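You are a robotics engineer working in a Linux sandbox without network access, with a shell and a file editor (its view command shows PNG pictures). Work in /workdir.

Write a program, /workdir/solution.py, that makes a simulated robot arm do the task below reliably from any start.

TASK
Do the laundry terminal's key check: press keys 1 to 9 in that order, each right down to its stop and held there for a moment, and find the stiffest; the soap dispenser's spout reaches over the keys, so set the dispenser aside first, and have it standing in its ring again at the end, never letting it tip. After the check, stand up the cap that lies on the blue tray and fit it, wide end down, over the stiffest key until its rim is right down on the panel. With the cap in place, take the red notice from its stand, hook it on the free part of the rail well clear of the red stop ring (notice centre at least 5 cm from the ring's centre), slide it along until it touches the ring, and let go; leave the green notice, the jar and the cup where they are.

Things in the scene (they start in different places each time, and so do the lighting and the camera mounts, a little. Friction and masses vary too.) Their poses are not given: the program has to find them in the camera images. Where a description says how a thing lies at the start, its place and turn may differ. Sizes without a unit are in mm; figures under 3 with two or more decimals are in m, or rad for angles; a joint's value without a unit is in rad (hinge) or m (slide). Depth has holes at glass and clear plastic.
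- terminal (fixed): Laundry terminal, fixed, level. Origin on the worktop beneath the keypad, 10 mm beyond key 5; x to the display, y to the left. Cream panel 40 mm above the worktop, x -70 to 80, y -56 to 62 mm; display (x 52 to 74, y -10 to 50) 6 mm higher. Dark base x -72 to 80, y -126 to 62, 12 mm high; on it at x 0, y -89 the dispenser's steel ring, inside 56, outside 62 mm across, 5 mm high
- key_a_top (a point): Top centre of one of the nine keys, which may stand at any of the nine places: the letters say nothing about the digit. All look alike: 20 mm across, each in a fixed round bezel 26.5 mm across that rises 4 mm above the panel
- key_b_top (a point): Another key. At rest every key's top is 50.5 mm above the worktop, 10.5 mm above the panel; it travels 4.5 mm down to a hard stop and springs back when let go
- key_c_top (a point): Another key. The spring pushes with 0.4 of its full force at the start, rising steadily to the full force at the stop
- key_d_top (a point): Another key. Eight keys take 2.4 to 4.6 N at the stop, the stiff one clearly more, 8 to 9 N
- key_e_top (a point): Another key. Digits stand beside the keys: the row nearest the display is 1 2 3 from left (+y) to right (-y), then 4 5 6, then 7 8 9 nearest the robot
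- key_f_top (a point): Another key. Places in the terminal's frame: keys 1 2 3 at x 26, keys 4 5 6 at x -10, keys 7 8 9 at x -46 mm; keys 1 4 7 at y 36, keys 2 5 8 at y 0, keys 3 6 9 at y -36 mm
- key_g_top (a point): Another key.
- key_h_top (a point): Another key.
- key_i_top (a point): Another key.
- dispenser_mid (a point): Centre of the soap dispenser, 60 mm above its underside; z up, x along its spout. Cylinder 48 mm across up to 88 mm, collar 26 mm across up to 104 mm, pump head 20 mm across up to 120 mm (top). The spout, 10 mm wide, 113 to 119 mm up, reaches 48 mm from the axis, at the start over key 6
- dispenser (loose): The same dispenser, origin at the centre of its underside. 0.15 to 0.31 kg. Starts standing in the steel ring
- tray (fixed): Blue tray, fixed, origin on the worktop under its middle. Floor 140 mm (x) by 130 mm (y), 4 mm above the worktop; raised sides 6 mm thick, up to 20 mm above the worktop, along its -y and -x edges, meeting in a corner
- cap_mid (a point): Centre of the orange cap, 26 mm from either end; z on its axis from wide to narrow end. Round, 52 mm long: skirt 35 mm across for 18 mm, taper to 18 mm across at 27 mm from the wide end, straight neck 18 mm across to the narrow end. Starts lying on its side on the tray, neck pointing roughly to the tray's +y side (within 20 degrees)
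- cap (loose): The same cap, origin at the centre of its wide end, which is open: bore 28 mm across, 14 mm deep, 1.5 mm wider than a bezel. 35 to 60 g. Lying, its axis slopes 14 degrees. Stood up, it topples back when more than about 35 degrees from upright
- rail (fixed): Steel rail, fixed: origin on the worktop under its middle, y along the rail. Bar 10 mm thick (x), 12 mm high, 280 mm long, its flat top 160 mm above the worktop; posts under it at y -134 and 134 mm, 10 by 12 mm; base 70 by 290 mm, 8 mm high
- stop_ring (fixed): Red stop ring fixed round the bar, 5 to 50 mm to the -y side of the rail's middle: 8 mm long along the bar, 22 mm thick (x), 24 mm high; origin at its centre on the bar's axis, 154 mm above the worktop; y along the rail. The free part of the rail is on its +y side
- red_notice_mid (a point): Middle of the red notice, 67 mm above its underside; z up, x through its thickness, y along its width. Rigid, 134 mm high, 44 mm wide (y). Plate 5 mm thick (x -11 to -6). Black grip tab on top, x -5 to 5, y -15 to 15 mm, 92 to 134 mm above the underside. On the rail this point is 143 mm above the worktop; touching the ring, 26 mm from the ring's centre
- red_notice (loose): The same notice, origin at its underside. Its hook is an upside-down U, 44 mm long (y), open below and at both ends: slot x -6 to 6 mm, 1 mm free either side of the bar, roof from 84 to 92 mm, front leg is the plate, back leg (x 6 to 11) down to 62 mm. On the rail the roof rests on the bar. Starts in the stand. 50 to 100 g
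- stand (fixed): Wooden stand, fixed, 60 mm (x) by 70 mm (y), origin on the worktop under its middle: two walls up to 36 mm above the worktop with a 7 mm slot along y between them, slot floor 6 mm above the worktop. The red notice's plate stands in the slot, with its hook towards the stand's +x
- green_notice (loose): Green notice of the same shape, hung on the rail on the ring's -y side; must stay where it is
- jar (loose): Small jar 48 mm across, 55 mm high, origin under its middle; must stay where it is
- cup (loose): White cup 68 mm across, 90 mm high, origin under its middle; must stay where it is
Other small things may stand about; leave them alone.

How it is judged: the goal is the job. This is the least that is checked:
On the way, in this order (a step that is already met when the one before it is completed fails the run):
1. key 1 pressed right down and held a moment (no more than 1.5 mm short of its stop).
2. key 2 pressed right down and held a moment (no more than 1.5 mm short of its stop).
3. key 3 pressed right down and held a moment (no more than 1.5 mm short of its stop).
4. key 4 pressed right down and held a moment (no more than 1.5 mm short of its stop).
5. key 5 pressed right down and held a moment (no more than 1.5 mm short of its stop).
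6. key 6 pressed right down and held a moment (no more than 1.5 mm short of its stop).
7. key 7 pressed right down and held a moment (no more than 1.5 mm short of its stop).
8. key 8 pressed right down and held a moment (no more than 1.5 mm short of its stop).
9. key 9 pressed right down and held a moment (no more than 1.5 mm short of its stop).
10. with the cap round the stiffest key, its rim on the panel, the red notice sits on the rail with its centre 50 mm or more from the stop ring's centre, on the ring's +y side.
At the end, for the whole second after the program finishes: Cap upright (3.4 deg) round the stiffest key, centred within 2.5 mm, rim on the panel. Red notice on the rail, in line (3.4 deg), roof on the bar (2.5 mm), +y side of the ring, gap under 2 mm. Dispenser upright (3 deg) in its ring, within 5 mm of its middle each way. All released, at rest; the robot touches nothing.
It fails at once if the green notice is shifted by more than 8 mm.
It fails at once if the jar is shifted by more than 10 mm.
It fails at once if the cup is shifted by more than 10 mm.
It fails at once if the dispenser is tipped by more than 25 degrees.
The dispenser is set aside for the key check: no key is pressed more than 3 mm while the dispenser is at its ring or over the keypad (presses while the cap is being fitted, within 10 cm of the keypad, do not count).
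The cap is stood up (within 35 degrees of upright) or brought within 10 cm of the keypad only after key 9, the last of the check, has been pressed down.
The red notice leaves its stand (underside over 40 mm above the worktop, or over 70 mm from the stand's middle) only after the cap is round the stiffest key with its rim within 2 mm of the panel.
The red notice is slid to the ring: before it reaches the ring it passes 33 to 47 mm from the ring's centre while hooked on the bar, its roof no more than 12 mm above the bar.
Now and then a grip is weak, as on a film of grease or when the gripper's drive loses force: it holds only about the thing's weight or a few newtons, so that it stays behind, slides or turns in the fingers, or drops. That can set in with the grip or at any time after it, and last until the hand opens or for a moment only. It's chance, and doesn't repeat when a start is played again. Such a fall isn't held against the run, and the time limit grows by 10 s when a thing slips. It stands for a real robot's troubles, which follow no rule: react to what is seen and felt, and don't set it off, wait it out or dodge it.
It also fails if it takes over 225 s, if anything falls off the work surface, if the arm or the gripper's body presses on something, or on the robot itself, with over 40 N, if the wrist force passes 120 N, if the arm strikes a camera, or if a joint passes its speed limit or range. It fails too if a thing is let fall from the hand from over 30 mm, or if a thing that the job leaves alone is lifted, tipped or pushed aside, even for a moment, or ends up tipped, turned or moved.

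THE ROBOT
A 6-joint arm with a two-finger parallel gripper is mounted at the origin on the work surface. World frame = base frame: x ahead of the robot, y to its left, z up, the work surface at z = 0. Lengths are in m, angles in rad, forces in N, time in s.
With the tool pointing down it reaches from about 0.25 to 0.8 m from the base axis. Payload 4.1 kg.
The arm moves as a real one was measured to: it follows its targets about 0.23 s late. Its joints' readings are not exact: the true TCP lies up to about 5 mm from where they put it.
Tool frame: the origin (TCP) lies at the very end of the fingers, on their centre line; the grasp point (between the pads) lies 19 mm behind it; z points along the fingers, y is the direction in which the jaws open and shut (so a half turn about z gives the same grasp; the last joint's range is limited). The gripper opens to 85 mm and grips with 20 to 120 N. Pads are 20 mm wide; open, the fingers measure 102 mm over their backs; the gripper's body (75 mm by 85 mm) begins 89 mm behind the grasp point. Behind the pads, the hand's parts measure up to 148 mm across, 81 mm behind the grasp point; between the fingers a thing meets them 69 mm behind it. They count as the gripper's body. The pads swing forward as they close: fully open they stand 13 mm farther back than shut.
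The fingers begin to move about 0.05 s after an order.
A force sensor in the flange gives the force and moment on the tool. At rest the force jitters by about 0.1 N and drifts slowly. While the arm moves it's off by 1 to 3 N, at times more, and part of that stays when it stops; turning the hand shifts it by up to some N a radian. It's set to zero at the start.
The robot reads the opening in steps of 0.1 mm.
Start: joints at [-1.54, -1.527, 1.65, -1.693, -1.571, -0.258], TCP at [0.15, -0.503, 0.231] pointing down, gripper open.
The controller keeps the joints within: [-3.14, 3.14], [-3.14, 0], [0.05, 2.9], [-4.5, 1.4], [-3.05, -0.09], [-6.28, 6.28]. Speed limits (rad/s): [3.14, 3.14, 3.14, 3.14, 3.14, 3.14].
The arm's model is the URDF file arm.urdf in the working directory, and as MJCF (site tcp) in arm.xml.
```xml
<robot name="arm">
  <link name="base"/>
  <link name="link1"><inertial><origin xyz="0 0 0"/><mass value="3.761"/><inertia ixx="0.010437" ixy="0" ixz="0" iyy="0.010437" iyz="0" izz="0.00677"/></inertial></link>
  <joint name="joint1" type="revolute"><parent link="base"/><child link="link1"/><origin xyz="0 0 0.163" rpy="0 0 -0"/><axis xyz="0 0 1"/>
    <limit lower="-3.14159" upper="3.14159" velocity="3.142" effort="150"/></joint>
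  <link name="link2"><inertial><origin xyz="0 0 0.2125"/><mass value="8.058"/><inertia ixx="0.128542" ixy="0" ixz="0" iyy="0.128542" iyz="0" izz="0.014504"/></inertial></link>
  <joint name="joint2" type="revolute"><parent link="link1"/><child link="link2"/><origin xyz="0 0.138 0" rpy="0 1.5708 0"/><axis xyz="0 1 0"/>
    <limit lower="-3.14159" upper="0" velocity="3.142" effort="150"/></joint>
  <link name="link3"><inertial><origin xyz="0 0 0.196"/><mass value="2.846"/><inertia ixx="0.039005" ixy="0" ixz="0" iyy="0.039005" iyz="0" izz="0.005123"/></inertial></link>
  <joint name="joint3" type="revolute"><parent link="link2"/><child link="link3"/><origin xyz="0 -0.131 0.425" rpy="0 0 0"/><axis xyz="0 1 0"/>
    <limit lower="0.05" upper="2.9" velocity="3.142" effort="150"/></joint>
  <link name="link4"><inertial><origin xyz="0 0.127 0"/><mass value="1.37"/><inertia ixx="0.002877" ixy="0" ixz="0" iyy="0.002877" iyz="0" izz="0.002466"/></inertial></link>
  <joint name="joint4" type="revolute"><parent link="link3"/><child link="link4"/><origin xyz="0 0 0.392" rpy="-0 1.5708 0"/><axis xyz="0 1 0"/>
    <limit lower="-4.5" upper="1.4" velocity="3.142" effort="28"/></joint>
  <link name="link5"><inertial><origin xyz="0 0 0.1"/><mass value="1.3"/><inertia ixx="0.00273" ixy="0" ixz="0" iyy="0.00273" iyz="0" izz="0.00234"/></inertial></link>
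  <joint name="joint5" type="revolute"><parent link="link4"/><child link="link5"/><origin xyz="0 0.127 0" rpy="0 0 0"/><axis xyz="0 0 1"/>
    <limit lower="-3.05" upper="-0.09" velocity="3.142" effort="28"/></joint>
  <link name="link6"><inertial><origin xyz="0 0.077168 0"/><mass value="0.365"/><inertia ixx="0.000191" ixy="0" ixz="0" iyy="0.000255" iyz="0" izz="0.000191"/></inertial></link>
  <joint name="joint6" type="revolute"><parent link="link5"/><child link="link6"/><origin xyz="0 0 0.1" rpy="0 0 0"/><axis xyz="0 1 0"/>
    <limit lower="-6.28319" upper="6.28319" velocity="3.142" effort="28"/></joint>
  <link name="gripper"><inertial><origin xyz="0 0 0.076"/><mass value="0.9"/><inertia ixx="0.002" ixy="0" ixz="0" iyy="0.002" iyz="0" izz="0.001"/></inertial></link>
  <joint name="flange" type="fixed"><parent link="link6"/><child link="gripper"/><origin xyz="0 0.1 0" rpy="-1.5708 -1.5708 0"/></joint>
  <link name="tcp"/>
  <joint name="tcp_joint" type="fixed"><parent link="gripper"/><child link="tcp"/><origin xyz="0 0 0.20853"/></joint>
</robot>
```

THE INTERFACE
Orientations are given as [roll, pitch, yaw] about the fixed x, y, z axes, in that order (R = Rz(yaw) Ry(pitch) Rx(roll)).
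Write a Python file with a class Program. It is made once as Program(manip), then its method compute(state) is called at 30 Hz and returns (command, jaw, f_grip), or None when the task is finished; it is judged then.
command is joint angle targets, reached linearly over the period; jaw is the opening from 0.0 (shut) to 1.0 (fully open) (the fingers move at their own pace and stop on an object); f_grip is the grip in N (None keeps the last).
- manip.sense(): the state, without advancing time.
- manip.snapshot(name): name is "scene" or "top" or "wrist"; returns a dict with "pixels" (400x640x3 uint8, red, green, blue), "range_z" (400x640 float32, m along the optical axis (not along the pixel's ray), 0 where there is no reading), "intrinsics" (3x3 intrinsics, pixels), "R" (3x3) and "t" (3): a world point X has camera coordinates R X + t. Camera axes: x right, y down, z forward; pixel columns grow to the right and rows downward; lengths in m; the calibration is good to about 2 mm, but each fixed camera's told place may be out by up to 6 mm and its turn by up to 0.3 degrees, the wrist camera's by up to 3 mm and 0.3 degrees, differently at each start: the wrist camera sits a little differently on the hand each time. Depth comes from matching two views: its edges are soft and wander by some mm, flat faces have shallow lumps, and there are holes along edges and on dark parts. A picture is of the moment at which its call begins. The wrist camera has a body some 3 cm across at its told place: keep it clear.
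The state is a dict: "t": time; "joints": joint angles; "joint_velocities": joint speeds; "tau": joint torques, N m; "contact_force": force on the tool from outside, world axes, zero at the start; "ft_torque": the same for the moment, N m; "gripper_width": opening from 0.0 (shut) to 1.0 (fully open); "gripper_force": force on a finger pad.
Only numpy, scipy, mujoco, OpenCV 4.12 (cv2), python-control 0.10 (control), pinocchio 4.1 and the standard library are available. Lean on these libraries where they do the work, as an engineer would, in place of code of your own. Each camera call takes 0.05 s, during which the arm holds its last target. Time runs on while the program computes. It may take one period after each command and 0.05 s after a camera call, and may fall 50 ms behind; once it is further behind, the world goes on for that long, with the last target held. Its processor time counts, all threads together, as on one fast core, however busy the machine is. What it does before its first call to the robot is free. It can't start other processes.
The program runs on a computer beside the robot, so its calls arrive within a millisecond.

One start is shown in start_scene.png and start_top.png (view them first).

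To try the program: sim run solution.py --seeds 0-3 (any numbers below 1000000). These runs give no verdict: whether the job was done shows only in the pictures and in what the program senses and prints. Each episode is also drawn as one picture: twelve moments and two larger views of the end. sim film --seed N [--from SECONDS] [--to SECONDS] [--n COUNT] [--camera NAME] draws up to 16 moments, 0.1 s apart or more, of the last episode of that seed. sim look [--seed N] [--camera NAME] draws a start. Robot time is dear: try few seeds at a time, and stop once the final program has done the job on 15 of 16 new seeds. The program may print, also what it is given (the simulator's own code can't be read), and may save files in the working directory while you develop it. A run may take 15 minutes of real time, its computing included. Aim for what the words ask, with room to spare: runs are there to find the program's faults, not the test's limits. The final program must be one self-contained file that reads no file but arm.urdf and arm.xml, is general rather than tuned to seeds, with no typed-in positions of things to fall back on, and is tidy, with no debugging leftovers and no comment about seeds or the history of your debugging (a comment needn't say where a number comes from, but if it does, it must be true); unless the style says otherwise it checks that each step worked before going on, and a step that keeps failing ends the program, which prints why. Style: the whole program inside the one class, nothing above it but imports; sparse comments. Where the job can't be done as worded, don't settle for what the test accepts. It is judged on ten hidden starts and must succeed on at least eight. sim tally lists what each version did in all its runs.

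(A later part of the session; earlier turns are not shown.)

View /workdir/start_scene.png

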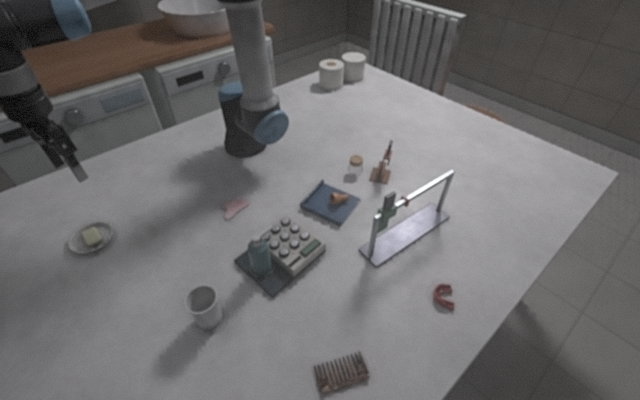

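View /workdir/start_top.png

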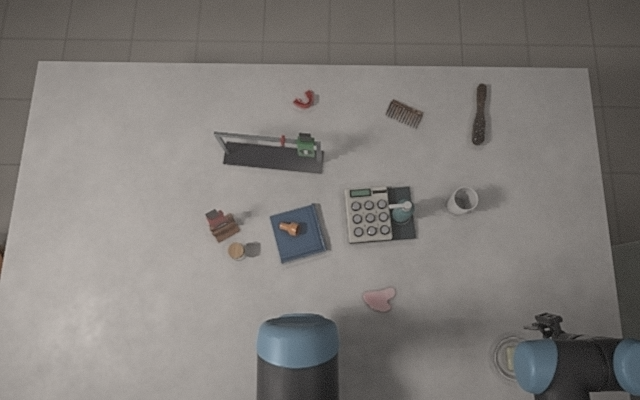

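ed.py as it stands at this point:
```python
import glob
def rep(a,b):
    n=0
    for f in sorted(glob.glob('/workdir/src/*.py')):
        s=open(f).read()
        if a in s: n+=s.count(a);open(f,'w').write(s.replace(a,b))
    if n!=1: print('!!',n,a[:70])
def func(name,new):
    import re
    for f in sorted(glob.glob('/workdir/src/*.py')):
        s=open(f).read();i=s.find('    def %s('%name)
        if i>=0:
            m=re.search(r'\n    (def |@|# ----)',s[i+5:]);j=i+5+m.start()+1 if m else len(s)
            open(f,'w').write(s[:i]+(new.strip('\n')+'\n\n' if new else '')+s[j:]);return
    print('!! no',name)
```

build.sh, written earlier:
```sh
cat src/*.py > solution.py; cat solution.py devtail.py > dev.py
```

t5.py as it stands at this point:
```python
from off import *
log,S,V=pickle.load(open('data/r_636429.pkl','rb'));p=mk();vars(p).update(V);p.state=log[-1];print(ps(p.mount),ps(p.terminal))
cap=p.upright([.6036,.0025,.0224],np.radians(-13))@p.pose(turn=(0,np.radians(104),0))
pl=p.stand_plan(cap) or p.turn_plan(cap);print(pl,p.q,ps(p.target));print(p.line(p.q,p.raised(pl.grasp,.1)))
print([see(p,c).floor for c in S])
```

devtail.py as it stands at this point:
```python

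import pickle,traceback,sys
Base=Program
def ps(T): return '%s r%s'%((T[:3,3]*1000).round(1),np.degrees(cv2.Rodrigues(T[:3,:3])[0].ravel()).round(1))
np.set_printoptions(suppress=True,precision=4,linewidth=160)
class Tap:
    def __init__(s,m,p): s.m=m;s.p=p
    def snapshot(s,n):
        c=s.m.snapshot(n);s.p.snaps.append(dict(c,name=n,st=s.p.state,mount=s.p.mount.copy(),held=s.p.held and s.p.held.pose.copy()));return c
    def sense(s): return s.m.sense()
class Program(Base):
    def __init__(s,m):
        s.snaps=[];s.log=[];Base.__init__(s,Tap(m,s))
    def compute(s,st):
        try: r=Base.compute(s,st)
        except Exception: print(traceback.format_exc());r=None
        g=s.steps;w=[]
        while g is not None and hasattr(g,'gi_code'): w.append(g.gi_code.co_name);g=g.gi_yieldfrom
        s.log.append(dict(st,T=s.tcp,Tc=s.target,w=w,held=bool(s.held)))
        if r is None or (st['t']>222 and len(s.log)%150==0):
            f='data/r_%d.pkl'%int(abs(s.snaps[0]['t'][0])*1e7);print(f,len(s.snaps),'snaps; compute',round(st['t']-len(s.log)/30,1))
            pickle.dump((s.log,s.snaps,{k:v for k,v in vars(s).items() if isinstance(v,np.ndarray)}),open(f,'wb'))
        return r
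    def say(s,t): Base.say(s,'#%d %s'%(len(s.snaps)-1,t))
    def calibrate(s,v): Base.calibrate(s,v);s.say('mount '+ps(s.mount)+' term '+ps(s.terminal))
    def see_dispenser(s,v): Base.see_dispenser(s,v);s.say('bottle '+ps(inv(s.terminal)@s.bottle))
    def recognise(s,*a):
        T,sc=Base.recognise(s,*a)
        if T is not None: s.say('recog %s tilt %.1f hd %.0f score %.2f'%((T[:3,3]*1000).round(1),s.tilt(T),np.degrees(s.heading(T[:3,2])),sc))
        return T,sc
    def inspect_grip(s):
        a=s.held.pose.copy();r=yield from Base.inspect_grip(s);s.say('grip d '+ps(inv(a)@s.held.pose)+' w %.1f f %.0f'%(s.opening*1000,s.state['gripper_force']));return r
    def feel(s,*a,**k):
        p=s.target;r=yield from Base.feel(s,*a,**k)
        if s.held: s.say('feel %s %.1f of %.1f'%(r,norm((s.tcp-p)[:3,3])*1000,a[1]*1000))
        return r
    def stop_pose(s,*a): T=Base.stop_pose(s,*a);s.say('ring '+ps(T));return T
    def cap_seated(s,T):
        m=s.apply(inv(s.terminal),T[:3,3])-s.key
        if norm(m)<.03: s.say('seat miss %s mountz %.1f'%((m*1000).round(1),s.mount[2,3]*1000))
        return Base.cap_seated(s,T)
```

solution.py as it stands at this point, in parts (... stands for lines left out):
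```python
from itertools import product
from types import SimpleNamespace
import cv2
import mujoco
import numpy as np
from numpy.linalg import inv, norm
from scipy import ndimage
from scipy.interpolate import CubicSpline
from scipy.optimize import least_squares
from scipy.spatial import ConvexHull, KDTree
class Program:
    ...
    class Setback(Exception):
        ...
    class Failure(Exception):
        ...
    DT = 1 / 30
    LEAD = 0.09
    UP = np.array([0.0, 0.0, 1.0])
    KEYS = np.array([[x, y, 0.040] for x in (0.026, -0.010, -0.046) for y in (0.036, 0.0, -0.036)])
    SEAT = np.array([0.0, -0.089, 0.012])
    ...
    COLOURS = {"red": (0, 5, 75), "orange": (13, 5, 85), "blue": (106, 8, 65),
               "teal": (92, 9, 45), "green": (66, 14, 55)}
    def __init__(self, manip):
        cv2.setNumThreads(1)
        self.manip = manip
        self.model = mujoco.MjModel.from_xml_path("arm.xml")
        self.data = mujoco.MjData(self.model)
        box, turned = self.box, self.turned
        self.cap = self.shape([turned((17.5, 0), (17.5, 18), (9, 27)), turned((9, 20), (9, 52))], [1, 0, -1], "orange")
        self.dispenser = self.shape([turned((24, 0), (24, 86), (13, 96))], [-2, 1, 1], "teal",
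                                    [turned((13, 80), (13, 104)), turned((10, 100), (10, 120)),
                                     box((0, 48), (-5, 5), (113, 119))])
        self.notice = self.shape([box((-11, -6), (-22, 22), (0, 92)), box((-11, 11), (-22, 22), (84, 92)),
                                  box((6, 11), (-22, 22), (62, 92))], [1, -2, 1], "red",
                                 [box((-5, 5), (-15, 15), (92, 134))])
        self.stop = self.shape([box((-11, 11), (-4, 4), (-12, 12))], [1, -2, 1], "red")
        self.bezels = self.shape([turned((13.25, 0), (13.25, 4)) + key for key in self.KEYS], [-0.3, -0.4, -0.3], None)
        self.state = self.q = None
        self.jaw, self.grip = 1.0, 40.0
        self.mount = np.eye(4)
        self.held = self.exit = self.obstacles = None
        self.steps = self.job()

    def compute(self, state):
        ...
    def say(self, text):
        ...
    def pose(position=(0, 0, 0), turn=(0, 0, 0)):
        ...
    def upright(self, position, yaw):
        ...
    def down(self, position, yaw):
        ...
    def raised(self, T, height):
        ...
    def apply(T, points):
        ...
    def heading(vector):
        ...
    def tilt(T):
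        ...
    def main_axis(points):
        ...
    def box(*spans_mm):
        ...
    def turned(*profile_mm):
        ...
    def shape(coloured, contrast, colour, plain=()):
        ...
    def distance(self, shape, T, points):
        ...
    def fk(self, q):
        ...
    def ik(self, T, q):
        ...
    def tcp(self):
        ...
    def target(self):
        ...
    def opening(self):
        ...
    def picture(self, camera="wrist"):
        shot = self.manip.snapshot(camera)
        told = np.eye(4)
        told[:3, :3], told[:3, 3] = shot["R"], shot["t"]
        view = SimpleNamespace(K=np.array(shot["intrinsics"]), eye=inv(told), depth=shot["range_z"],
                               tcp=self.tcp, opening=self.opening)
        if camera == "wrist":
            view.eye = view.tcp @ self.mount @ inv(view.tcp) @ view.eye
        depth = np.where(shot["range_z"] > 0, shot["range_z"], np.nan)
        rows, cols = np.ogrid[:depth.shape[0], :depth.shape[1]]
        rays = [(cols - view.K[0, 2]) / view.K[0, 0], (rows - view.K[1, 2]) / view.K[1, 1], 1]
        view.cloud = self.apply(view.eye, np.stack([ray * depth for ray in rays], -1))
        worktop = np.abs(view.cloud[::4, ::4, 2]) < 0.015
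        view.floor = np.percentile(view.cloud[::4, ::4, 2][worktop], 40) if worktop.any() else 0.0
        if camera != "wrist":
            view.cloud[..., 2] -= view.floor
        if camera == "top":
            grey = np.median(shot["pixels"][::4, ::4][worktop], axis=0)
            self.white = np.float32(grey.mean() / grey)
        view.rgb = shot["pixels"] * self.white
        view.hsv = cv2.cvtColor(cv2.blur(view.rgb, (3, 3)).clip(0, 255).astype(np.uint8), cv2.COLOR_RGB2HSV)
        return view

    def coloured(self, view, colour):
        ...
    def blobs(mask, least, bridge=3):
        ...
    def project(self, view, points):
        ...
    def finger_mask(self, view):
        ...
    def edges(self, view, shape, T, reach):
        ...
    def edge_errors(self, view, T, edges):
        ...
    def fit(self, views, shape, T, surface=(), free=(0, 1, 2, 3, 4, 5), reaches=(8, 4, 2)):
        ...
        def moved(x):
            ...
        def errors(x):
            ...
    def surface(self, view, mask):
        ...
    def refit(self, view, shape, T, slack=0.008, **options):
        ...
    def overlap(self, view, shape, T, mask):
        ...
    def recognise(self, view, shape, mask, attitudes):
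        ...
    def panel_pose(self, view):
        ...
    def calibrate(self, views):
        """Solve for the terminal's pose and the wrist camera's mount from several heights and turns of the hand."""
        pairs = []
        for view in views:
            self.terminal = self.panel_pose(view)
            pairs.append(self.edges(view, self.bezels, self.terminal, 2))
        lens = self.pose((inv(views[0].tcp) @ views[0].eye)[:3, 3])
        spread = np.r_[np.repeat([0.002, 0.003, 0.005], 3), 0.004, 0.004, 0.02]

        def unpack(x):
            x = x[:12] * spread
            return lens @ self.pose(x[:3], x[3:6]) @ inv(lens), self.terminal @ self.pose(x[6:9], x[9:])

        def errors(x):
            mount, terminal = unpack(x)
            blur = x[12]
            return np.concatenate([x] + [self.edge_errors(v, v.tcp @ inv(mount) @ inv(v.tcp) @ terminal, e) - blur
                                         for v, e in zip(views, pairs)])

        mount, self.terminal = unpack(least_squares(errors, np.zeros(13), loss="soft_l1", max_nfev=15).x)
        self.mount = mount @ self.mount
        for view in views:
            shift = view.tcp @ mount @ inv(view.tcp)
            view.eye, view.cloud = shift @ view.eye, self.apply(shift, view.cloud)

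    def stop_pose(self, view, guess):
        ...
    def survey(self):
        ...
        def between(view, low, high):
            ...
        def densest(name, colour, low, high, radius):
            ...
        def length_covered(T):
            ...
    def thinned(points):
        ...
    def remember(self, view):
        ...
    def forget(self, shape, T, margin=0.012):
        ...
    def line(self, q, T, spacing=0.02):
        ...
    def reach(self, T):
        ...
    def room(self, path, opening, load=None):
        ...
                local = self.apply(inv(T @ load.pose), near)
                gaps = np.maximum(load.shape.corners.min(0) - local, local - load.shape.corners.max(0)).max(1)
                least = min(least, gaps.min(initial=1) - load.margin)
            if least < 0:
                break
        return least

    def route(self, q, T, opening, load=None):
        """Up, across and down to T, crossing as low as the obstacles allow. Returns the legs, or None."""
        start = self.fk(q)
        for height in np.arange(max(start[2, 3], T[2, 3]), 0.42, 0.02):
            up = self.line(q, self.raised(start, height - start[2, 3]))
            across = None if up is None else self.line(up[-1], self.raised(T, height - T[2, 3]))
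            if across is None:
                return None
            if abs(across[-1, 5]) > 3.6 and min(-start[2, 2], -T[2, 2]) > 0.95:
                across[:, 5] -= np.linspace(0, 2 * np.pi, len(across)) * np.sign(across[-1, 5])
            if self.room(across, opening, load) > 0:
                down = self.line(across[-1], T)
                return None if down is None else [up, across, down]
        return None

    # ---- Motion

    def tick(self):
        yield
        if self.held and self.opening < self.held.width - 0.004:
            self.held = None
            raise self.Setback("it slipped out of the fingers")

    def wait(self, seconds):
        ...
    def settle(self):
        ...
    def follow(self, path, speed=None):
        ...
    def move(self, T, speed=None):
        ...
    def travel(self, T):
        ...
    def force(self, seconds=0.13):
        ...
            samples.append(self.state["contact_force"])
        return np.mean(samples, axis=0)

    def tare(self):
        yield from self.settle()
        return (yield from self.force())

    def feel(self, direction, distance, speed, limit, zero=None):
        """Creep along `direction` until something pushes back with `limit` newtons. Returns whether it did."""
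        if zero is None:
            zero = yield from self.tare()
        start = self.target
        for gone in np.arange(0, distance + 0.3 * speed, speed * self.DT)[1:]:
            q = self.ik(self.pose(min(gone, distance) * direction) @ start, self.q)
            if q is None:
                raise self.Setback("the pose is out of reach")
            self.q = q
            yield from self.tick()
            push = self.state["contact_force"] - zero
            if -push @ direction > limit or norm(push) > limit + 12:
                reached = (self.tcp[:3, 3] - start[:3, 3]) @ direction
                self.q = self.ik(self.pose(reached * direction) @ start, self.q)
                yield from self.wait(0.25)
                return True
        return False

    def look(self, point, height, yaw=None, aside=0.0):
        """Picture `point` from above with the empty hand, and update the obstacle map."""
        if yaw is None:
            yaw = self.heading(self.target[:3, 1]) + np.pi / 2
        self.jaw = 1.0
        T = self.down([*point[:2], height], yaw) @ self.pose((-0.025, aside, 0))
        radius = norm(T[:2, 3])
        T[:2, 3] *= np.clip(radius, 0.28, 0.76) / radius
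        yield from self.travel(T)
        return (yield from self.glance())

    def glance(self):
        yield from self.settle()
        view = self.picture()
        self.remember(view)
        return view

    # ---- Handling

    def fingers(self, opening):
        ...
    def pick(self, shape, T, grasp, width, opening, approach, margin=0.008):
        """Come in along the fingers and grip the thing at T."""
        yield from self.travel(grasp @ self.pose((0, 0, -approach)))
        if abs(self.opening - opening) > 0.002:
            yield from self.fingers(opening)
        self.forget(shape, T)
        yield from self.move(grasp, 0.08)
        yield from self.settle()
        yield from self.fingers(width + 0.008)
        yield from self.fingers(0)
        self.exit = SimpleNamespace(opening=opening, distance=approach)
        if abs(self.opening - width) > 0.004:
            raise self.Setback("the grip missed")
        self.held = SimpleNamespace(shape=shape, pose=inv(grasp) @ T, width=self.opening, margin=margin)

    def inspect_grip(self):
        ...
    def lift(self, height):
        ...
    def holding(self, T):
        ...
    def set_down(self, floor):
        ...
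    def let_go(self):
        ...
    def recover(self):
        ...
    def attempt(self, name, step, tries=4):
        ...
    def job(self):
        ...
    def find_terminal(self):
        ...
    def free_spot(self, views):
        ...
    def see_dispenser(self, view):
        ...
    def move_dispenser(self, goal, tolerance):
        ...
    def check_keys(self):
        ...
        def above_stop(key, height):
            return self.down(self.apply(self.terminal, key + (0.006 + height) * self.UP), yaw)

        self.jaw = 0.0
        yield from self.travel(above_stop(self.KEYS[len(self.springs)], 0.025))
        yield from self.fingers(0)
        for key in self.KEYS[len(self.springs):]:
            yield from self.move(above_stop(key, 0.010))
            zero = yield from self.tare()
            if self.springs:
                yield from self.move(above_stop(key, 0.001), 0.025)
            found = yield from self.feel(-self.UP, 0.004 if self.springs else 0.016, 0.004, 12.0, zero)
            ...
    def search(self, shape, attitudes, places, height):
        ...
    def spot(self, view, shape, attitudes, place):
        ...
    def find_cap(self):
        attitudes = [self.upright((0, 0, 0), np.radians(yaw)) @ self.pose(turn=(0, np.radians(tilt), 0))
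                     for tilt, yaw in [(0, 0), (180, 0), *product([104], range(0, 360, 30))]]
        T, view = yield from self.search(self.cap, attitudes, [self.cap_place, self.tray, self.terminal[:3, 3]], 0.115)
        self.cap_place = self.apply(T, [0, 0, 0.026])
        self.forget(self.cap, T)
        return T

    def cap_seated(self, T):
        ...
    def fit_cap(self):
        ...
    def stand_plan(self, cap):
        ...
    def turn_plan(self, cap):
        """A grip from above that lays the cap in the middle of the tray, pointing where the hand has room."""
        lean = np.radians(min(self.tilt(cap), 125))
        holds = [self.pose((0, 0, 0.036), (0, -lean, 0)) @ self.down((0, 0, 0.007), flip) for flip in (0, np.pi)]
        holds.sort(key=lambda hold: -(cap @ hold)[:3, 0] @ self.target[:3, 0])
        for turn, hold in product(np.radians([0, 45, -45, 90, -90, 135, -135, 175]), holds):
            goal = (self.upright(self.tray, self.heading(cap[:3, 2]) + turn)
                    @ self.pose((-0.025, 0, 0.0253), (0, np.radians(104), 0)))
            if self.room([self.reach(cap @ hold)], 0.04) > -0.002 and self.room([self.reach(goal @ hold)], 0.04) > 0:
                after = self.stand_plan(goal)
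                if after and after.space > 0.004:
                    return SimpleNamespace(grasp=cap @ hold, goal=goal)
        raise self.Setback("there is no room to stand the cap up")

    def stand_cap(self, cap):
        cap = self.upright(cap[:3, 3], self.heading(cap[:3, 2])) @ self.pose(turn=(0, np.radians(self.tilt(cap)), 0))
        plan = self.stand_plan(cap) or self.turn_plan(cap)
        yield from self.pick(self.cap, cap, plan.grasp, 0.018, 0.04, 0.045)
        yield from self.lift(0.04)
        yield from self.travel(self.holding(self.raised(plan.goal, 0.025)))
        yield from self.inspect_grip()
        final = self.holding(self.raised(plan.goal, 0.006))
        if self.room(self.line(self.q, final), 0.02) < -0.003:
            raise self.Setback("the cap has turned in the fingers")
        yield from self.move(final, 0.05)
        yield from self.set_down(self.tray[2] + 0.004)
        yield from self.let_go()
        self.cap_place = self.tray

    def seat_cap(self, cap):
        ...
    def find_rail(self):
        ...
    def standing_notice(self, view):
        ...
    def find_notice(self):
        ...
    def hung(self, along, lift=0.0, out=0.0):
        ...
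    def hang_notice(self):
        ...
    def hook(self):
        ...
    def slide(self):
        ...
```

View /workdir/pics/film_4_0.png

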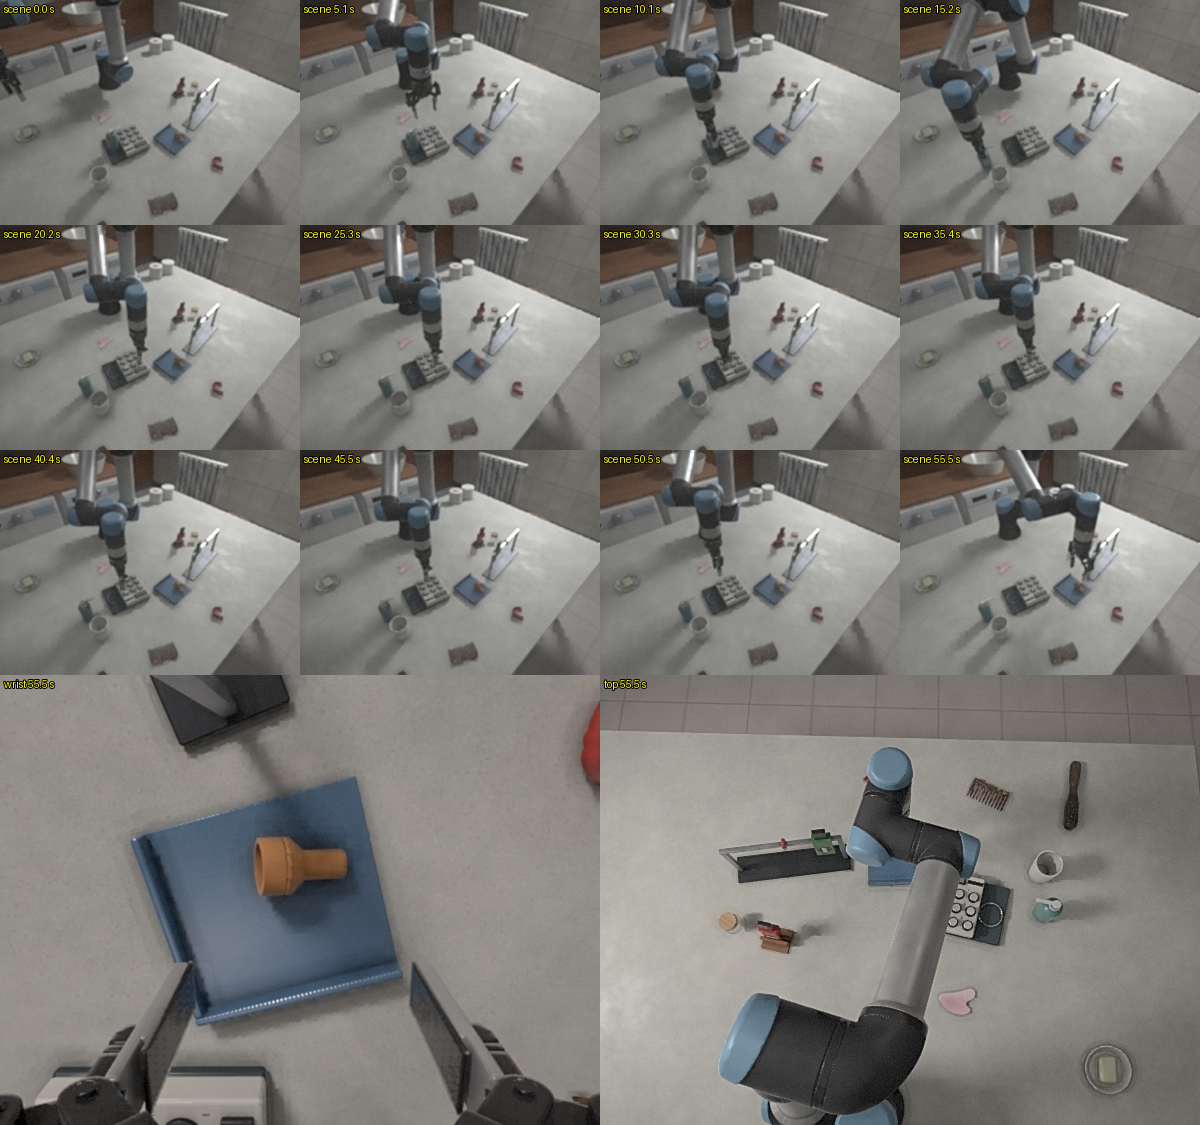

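```bash
cd /workdir; python - <<'E'
from ed import *
rep('''        self.mount = np.eye(4)
''','''        self.mount, self.depth_scale = np.eye(4), 1.0
''')
rep('''            view.eye = view.tcp @ self.mount @ inv(view.tcp) @ view.eye
        depth = np.where(shot["range_z"] > 0, shot["range_z"], np.nan)''','''            view.eye = view.tcp @ self.mount @ inv(view.tcp) @ view.eye
            view.depth = view.depth * np.float32(self.depth_scale)
        depth = np.where(view.depth > 0, view.depth, np.nan)''')
rep('''        for view in views:
            shift = view.tcp @ mount @ inv(view.tcp)
            view.eye, view.cloud = shift @ view.eye, self.apply(shift, view.cloud)
''','''        scales = []
        for view in views:
            shift = view.tcp @ mount @ inv(view.tcp)
            view.eye, view.cloud = shift @ view.eye, self.apply(shift, view.cloud)
            local = self.apply(inv(self.terminal), view.cloud[::2, ::2]) - 0.04 * self.UP
            panel = np.median(local[(np.abs(local) < [0.065, 0.055, 0.003]).all(-1), 2])
            scales.append(1 + panel / (view.eye[2, 3] - 0.04))
        self.depth_scale *= np.mean(scales[1:])
''')
func('route','''
    def route(self, q, T, opening, load=None):
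        """Up, across and down to T, crossing as low as the obstacles allow. Returns the legs, or None."""
        start = self.fk(q)
        first, last = start[2, 3], T[2, 3]
        heights = np.arange(max(first, last), 0.42, 0.02)
        for a, b in [pair for h in heights for pair in dict.fromkeys([(h, h), (h, last), (first, h), (first, last)])]:
            up = self.line(q, self.raised(start, a - first))
            across = None if up is None else self.line(up[-1], self.raised(T, b - last))
            if across is None:
                continue
            if abs(across[-1, 5]) > 3.6 and min(-start[2, 2], -T[2, 2]) > 0.95:
                across[:, 5] -= np.linspace(0, 2 * np.pi, len(across)) * np.sign(across[-1, 5])
            if self.room(across, opening, load) > 0:
                down = self.line(across[-1], T)
                if self.room(down, opening) > 0 and self.room(up[2:], opening) > -0.005:
                    return [up, across, down]
        return None
''')
rep("for a, b in [pair for h in heights for pair in dict.fromkeys([(h, h), (h, last), (first, h), (first, last)])]:",
    "for a, b in dict.fromkeys(pair for h in heights for pair in [(h, h), (h, last), (first, h), (first, last)]):")
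func('look','''
    def look(self, point, height, yaw=None, aside=0.0):
        """Picture `point` from above with the empty hand, and update the obstacle map."""
        if yaw is None:
            yaw = self.heading(self.target[:3, 1]) + np.pi / 2
        self.jaw = 1.0
        T = self.down([*point[:2], height], yaw) @ self.pose((-0.025, aside, 0))
        radius = norm(T[:2, 3])
        T[:2, 3] *= np.clip(radius, 0.28, 0.76) / radius
        while T[2, 3] < 0.3 and self.room([self.reach(T)], 0.085) < 0.005:
            T = self.raised(T, 0.02)
        yield from self.travel(T)
        return (yield from self.glance())
''')
func('stand_plan','''
    def stand_plan(self, cap, q_now):
        """A leaning grip on the neck from which the hand can swing the lying cap upright on the tray."""
        plans = []
        for angle, flip in product(np.radians([60, 50, 70]), (0, np.pi)):
            hold = self.pose((0, 0, 0.035), (0, -angle, 0)) @ self.down((0, 0, 0.001), flip)
            q = self.reach(cap @ hold)
            first = self.room([q], 0.04)
            if first <= 0 or q[2] < 0.6:
                continue
            for turn in np.radians([0, 45, -45, 90, -90, 135, -135]):
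                goal = self.upright(self.tray, self.heading(cap[:3, 2]) + turn)
                swing = self.line(q, self.raised(goal @ hold, 0.03), 0.05)
                space = -1 if swing is None else min(first, self.room([self.ik(goal @ hold, swing[-1])], 0.06), 0.008)
                if space > 0 and self.room(swing[2:], 0.02) > 0:
                    merit = space - 0.002 * abs(turn) - 0.01 * abs(angle - 1) - 0.001 * abs(q[5] - q_now[5])
                    plans.append(SimpleNamespace(merit=merit, space=space, grasp=cap @ hold, goal=goal))
                    if space == 0.008:
                        break
        for plan in sorted(plans, key=lambda plan: -plan.merit)[:4]:
            if self.route(q_now, plan.grasp @ self.pose((0, 0, -0.045)), 0.085):
                return plan
        return None
''')
rep("after = self.stand_plan(goal)","after = self.stand_plan(goal, self.reach(self.raised(goal @ hold, 0.09)))")
rep("self.stand_plan(cap) or","self.stand_plan(cap, self.q) or")
rep("(-0.025, 0, 0.0253)","(-0.025, 0, 0.0213)")
rep("self.set_down(self.tray[2] + 0.004)","self.set_down(self.tray[2])")
rep('''        self.cap_place = self.apply(T, [0, 0, 0.026])
''','''        self.cap_place = self.apply(T, [0, 0, 0.026])
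        self.tray = np.r_[self.tray[:2], view.floor + 0.004]
''')
rep("limit, zero=None):","limit, zero=None, press=0.0):")
rep("self.pose(reached * direction)","self.pose((reached + press) * direction)")
rep("0.004, 12.0, zero)","0.004, 12.0, zero, press=0.0005)")
rep('''        yield from self.fingers(width + 0.008)
        yield from self.fingers(0)
''','''        yield from self.fingers(width + 0.008)
        for gap in np.linspace(width + 0.008, width - 0.004, 10):
            self.jaw = gap / 0.085
            yield
        yield from self.fingers(0)
''')
rep("if abs(self.opening - width) > 0.004:","if abs(self.opening + 0.002 - width) > 0.004:")
s=open('devtail.py').read()
s=s.replace("import pickle,","import time,pickle,").replace("s.snaps=[];","s.w0=time.time();s.ws=0;s.snaps=[];").replace("c=s.m.snapshot(n);","t=time.time();c=s.m.snapshot(n);s.p.ws+=time.time()-t;").replace("'snaps; compute'","'snaps; wall %.0f in snaps %.0f compute'%(time.time()-s.w0,s.ws)")
open('devtail.py','w').write(s)
E
sh build.sh; sed -i 's/p.stand_plan(cap)/p.stand_plan(cap,p.q)/; s/;print(p.line.*//' t5.py; python t5.py | head -12; uptime; time sim run dev.py --seeds 0-1
```

```text
[ 1.1 -2.5  2.2] rot [-0.39  0.11  0.01] [ 482.1 -189.4   -1.1] rot [  0.15   0.05 -12.77]
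namespace(grasp=array([[-0.9744,  0.225 , -0.    ,  0.6376],
       [ 0.225 ,  0.9744,  0.    , -0.0054],
       [-0.    ,  0.    , -1.    ,  0.0207],
       [ 0.    ,  0.    ,  0.    ,  1.    ]]), goal=array([[-0.2052, -0.5299,  0.8229,  0.5703],
       [-0.1282,  0.848 ,  0.5142, -0.0616],
       [-0.9703,  0.    , -0.2419,  0.0213],
       [ 0.    ,  0.    ,  0.    ,  1.    ]])) [-0.2611 -1.229   1.5938 -1.9357 -1.5708 -1.6091] [622.6 -27.7 115. ] rot [140.64 112.34   0.  ]
[np.float64(-0.0025362230704921718), np.float64(0.006588689734087394), np.float64(-0.0008312482103214668), np.float64(-0.00047324772209647034), np.float64(-0.0004617425377447247), np.float64(-0.0006199318943767684), np.float64(-0.0009037601138986883), np.float64(-0.0005724189481348228), np.float64(-0.000616789956942354), np.float64(-0.000888305124523514), np.float64(-0.00257207506306707), np.float64(-0.002557882683555057), np.float64(-0.0025874454856322227), np.float64(-0.0025760280096943644), np.float64(-0.002565869004432397), np.float64(-0.002558528396412274)]
 07:07:31 up  1:05,  0 users,  load average: 0.18, 0.15, 0.19
seed 0: ran (132.64 s, 4.83 s of it while the program computed)
  peaks (forces smoothed over 0.04 s; joint_speed as a share of its limit): {'wrist_N': 17.57, 'joint_speed': 0.66}
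  printed:
    [  7.2 s] #5 mount [ 1.1 -2.5  0.3] r[-0.4  0.1  0. ] term [ 482.1 -189.4    0.9] r[  0.1   0.  -12.8]
    [  8.3 s] #6 bottle [  0.  -87.4  11.6] r[-0.2  0.1 87. ]
    [ 11.6 s] #7 grip d [-0.6  0.6  0.1] r[0. 0. 0.] w 44.7 f 61
    [ 14.6 s] #8 grip d [-0.3  0.1  0.6] r[0. 0. 0.] w 44.7 f 61
    [ 16.6 s] #8 feel True 1.5 of 6.0
    [ 18.1 s] #9 bottle [  41.2 -218.9    0.1] r[-0.2  0.1 89.2]
    [ 50.1 s] #9 key forces [2.6 2.4 2.9 7.  2.6 2.2 3.5 4.  1.9] N, the stiffest is key 4
    [ 51.5 s] #10 recog [604.4   2.2  23.1] tilt 104.2 hd -13 score 0.81
    [ 56.5 s] #10 fitting the cap: the grip missed
    [ 58.4 s] #11 recog [601.5  -1.2  22.6] tilt 103.8 hd -10 score 0.76
    [ 62.3 s] #11 fitting the cap: the grip missed
    [ 64.1 s] #12 recog [600.1  -1.1  23.6] tilt 105.1 hd -10 score 0.78
    [ 67.6 s] #12 fitting the cap: the grip missed
    [ 69.5 s] #13 recog [598.2  -1.2  22.9] tilt 103.9 hd -9 score 0.79
    [ 75.3 s] #14 grip d [ 0.3 -0.2 -0.7] r[0. 0. 0.] w 13.7 f 41
    [ 81.6 s] #15 grip d [-0.1  0.  -0. ] r[0. 0. 0.] w 13.7 f 41
    [ 83.4 s] #15 feel True 1.6 of 6.0
    [ 87.4 s] #16 recog [591.3 -48.5   2.4] tilt 0.7 hd -166 score 0.82
    [ 91.0 s] #17 grip d [-0.1  0.5  0. ] r[0. 0. 0.] w 14.8 f 39
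    [ 92.6 s] #18 grip d [-0.2 -0.5  0. ] r[0. 0. 0.] w 14.8 f 39
    [ 95.2 s] #18 feel True 6.1 of 8.0
    [ 96.8 s] #19 recog [ 479.8 -152.5   38.4] tilt 0.8 hd -170 score 0.73
    [ 96.8 s] #19 seat miss [ 0.3  0.2 -0.5] mountz 2.4
    [ 98.9 s] #20 bottle [  42.3 -217.9    0.1] r[-0.2  0.1 89.9]
    [102.5 s] #21 grip d [-1.4  0.7  0.6] r[0. 0. 0.] w 44.9 f 61
    [105.3 s] #22 grip d [ 0.4 -0.1 -0.4] r[0. 0. 0.] w 44.8 f 61
    [107.2 s] #22 feel True 2.3 of 6.0
    [108.6 s] #23 bottle [  0.6 -88.9  11.9] r[-0.2  0.1 88.7]
    [111.1 s] #24 ring [585.2 220.8 152.2] r[0.  0.  8.3]
    [112.2 s] #25 ring [584.6 220.9 152.2] r[0.  0.  8.3]
    [118.9 s] #28 grip d [-1.   0.9  0.1] r[0. 0. 0.] w 7.6 f 49
    [121.2 s] #29 grip d [ 0.6 -0.1 -0. ] r[0. 0. 0.] w 7.6 f 49
    [123.9 s] #29 feel False 8.1 of 8.0
    [125.8 s] #29 feel True 3.0 of 6.0
    [129.8 s] #29 feel True 5.7 of 7.0
    [131.2 s] #30 done
    data/r_636429.pkl 31 snaps; wall 424 in snaps 25 compute 6.2
seed 1: ran (84.3 s, 1.8 s of it while the program computed)
  peaks (forces smoothed over 0.04 s; joint_speed as a share of its limit): {'wrist_N': 16.15, 'joint_speed': 0.66}
  printed:
    [  7.2 s] #5 mount [0.8 0.4 0.1] r[-0.1  0.   0. ] term [ 568.6 -180.8    0.3] r[ 0.1  0.  10.7]
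    [  8.4 s] #6 bottle [ -0.1 -87.   11.8] r[-0.1  0.  94.7]
    [ 11.7 s] #7 grip d [-1.   0.5  0.2] r[0. 0. 0.] w 44.7 f 61
    [ 14.7 s] #8 setting the dispenser aside: it is not where it was gripped
    [ 16.9 s] #8 feel True 9.0 of 10.0
    [ 18.7 s] #9 bottle [  40.  -203.5   -0.1] r[-0.1  0.  90.1]
    [ 51.7 s] #9 key forces [6.5 2.  3.2 2.5 3.8 2.9 2.6 2.8 2.8] N, the stiffest is key 1
    [ 53.3 s] #10 recog [491.4  55.5  24.1] tilt 105.2 hd 23 score 0.77
    [ 57.4 s] #10 fitting the cap: the grip missed
    [ 59.2 s] #11 recog [490.   52.3  23.4] tilt 103.6 hd 25 score 0.85
    [ 62.3 s] #11 fitting the cap: the grip missed
    [ 64.1 s] #12 recog [488.2  51.   23.1] tilt 103.0 hd 25 score 0.86
    [ 67.3 s] #12 fitting the cap: the grip missed
    [ 69.1 s] #13 recog [486.2  49.8  23.2] tilt 103.4 hd 25 score 0.85
    [ 72.3 s] #13 fitting the cap: the grip missed
    [ 74.1 s] #14 recog [484.3  48.6  23.3] tilt 103.4 hd 25 score 0.86
    [ 77.2 s] #14 fitting the cap: the grip missed
    [ 79.0 s] #15 recog [482.4  47.5  23.2] tilt 103.0 hd 26 score 0.85
    [ 82.2 s] #15 fitting the cap: the grip missed
    [ 83.0 s] #15 stopped: fitting the cap failed 6 times
    data/r_54120.pkl 16 snaps; wall 268 in snaps 17 compute 2.6
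seed 0 drawn, picture: /workdir/pics/film_6_0.png
seed 1 drawn, picture: /workdir/pics/film_6_1.png
2 run

real	7m14.516s
user	0m0.080s
sys	0m0.035s
```

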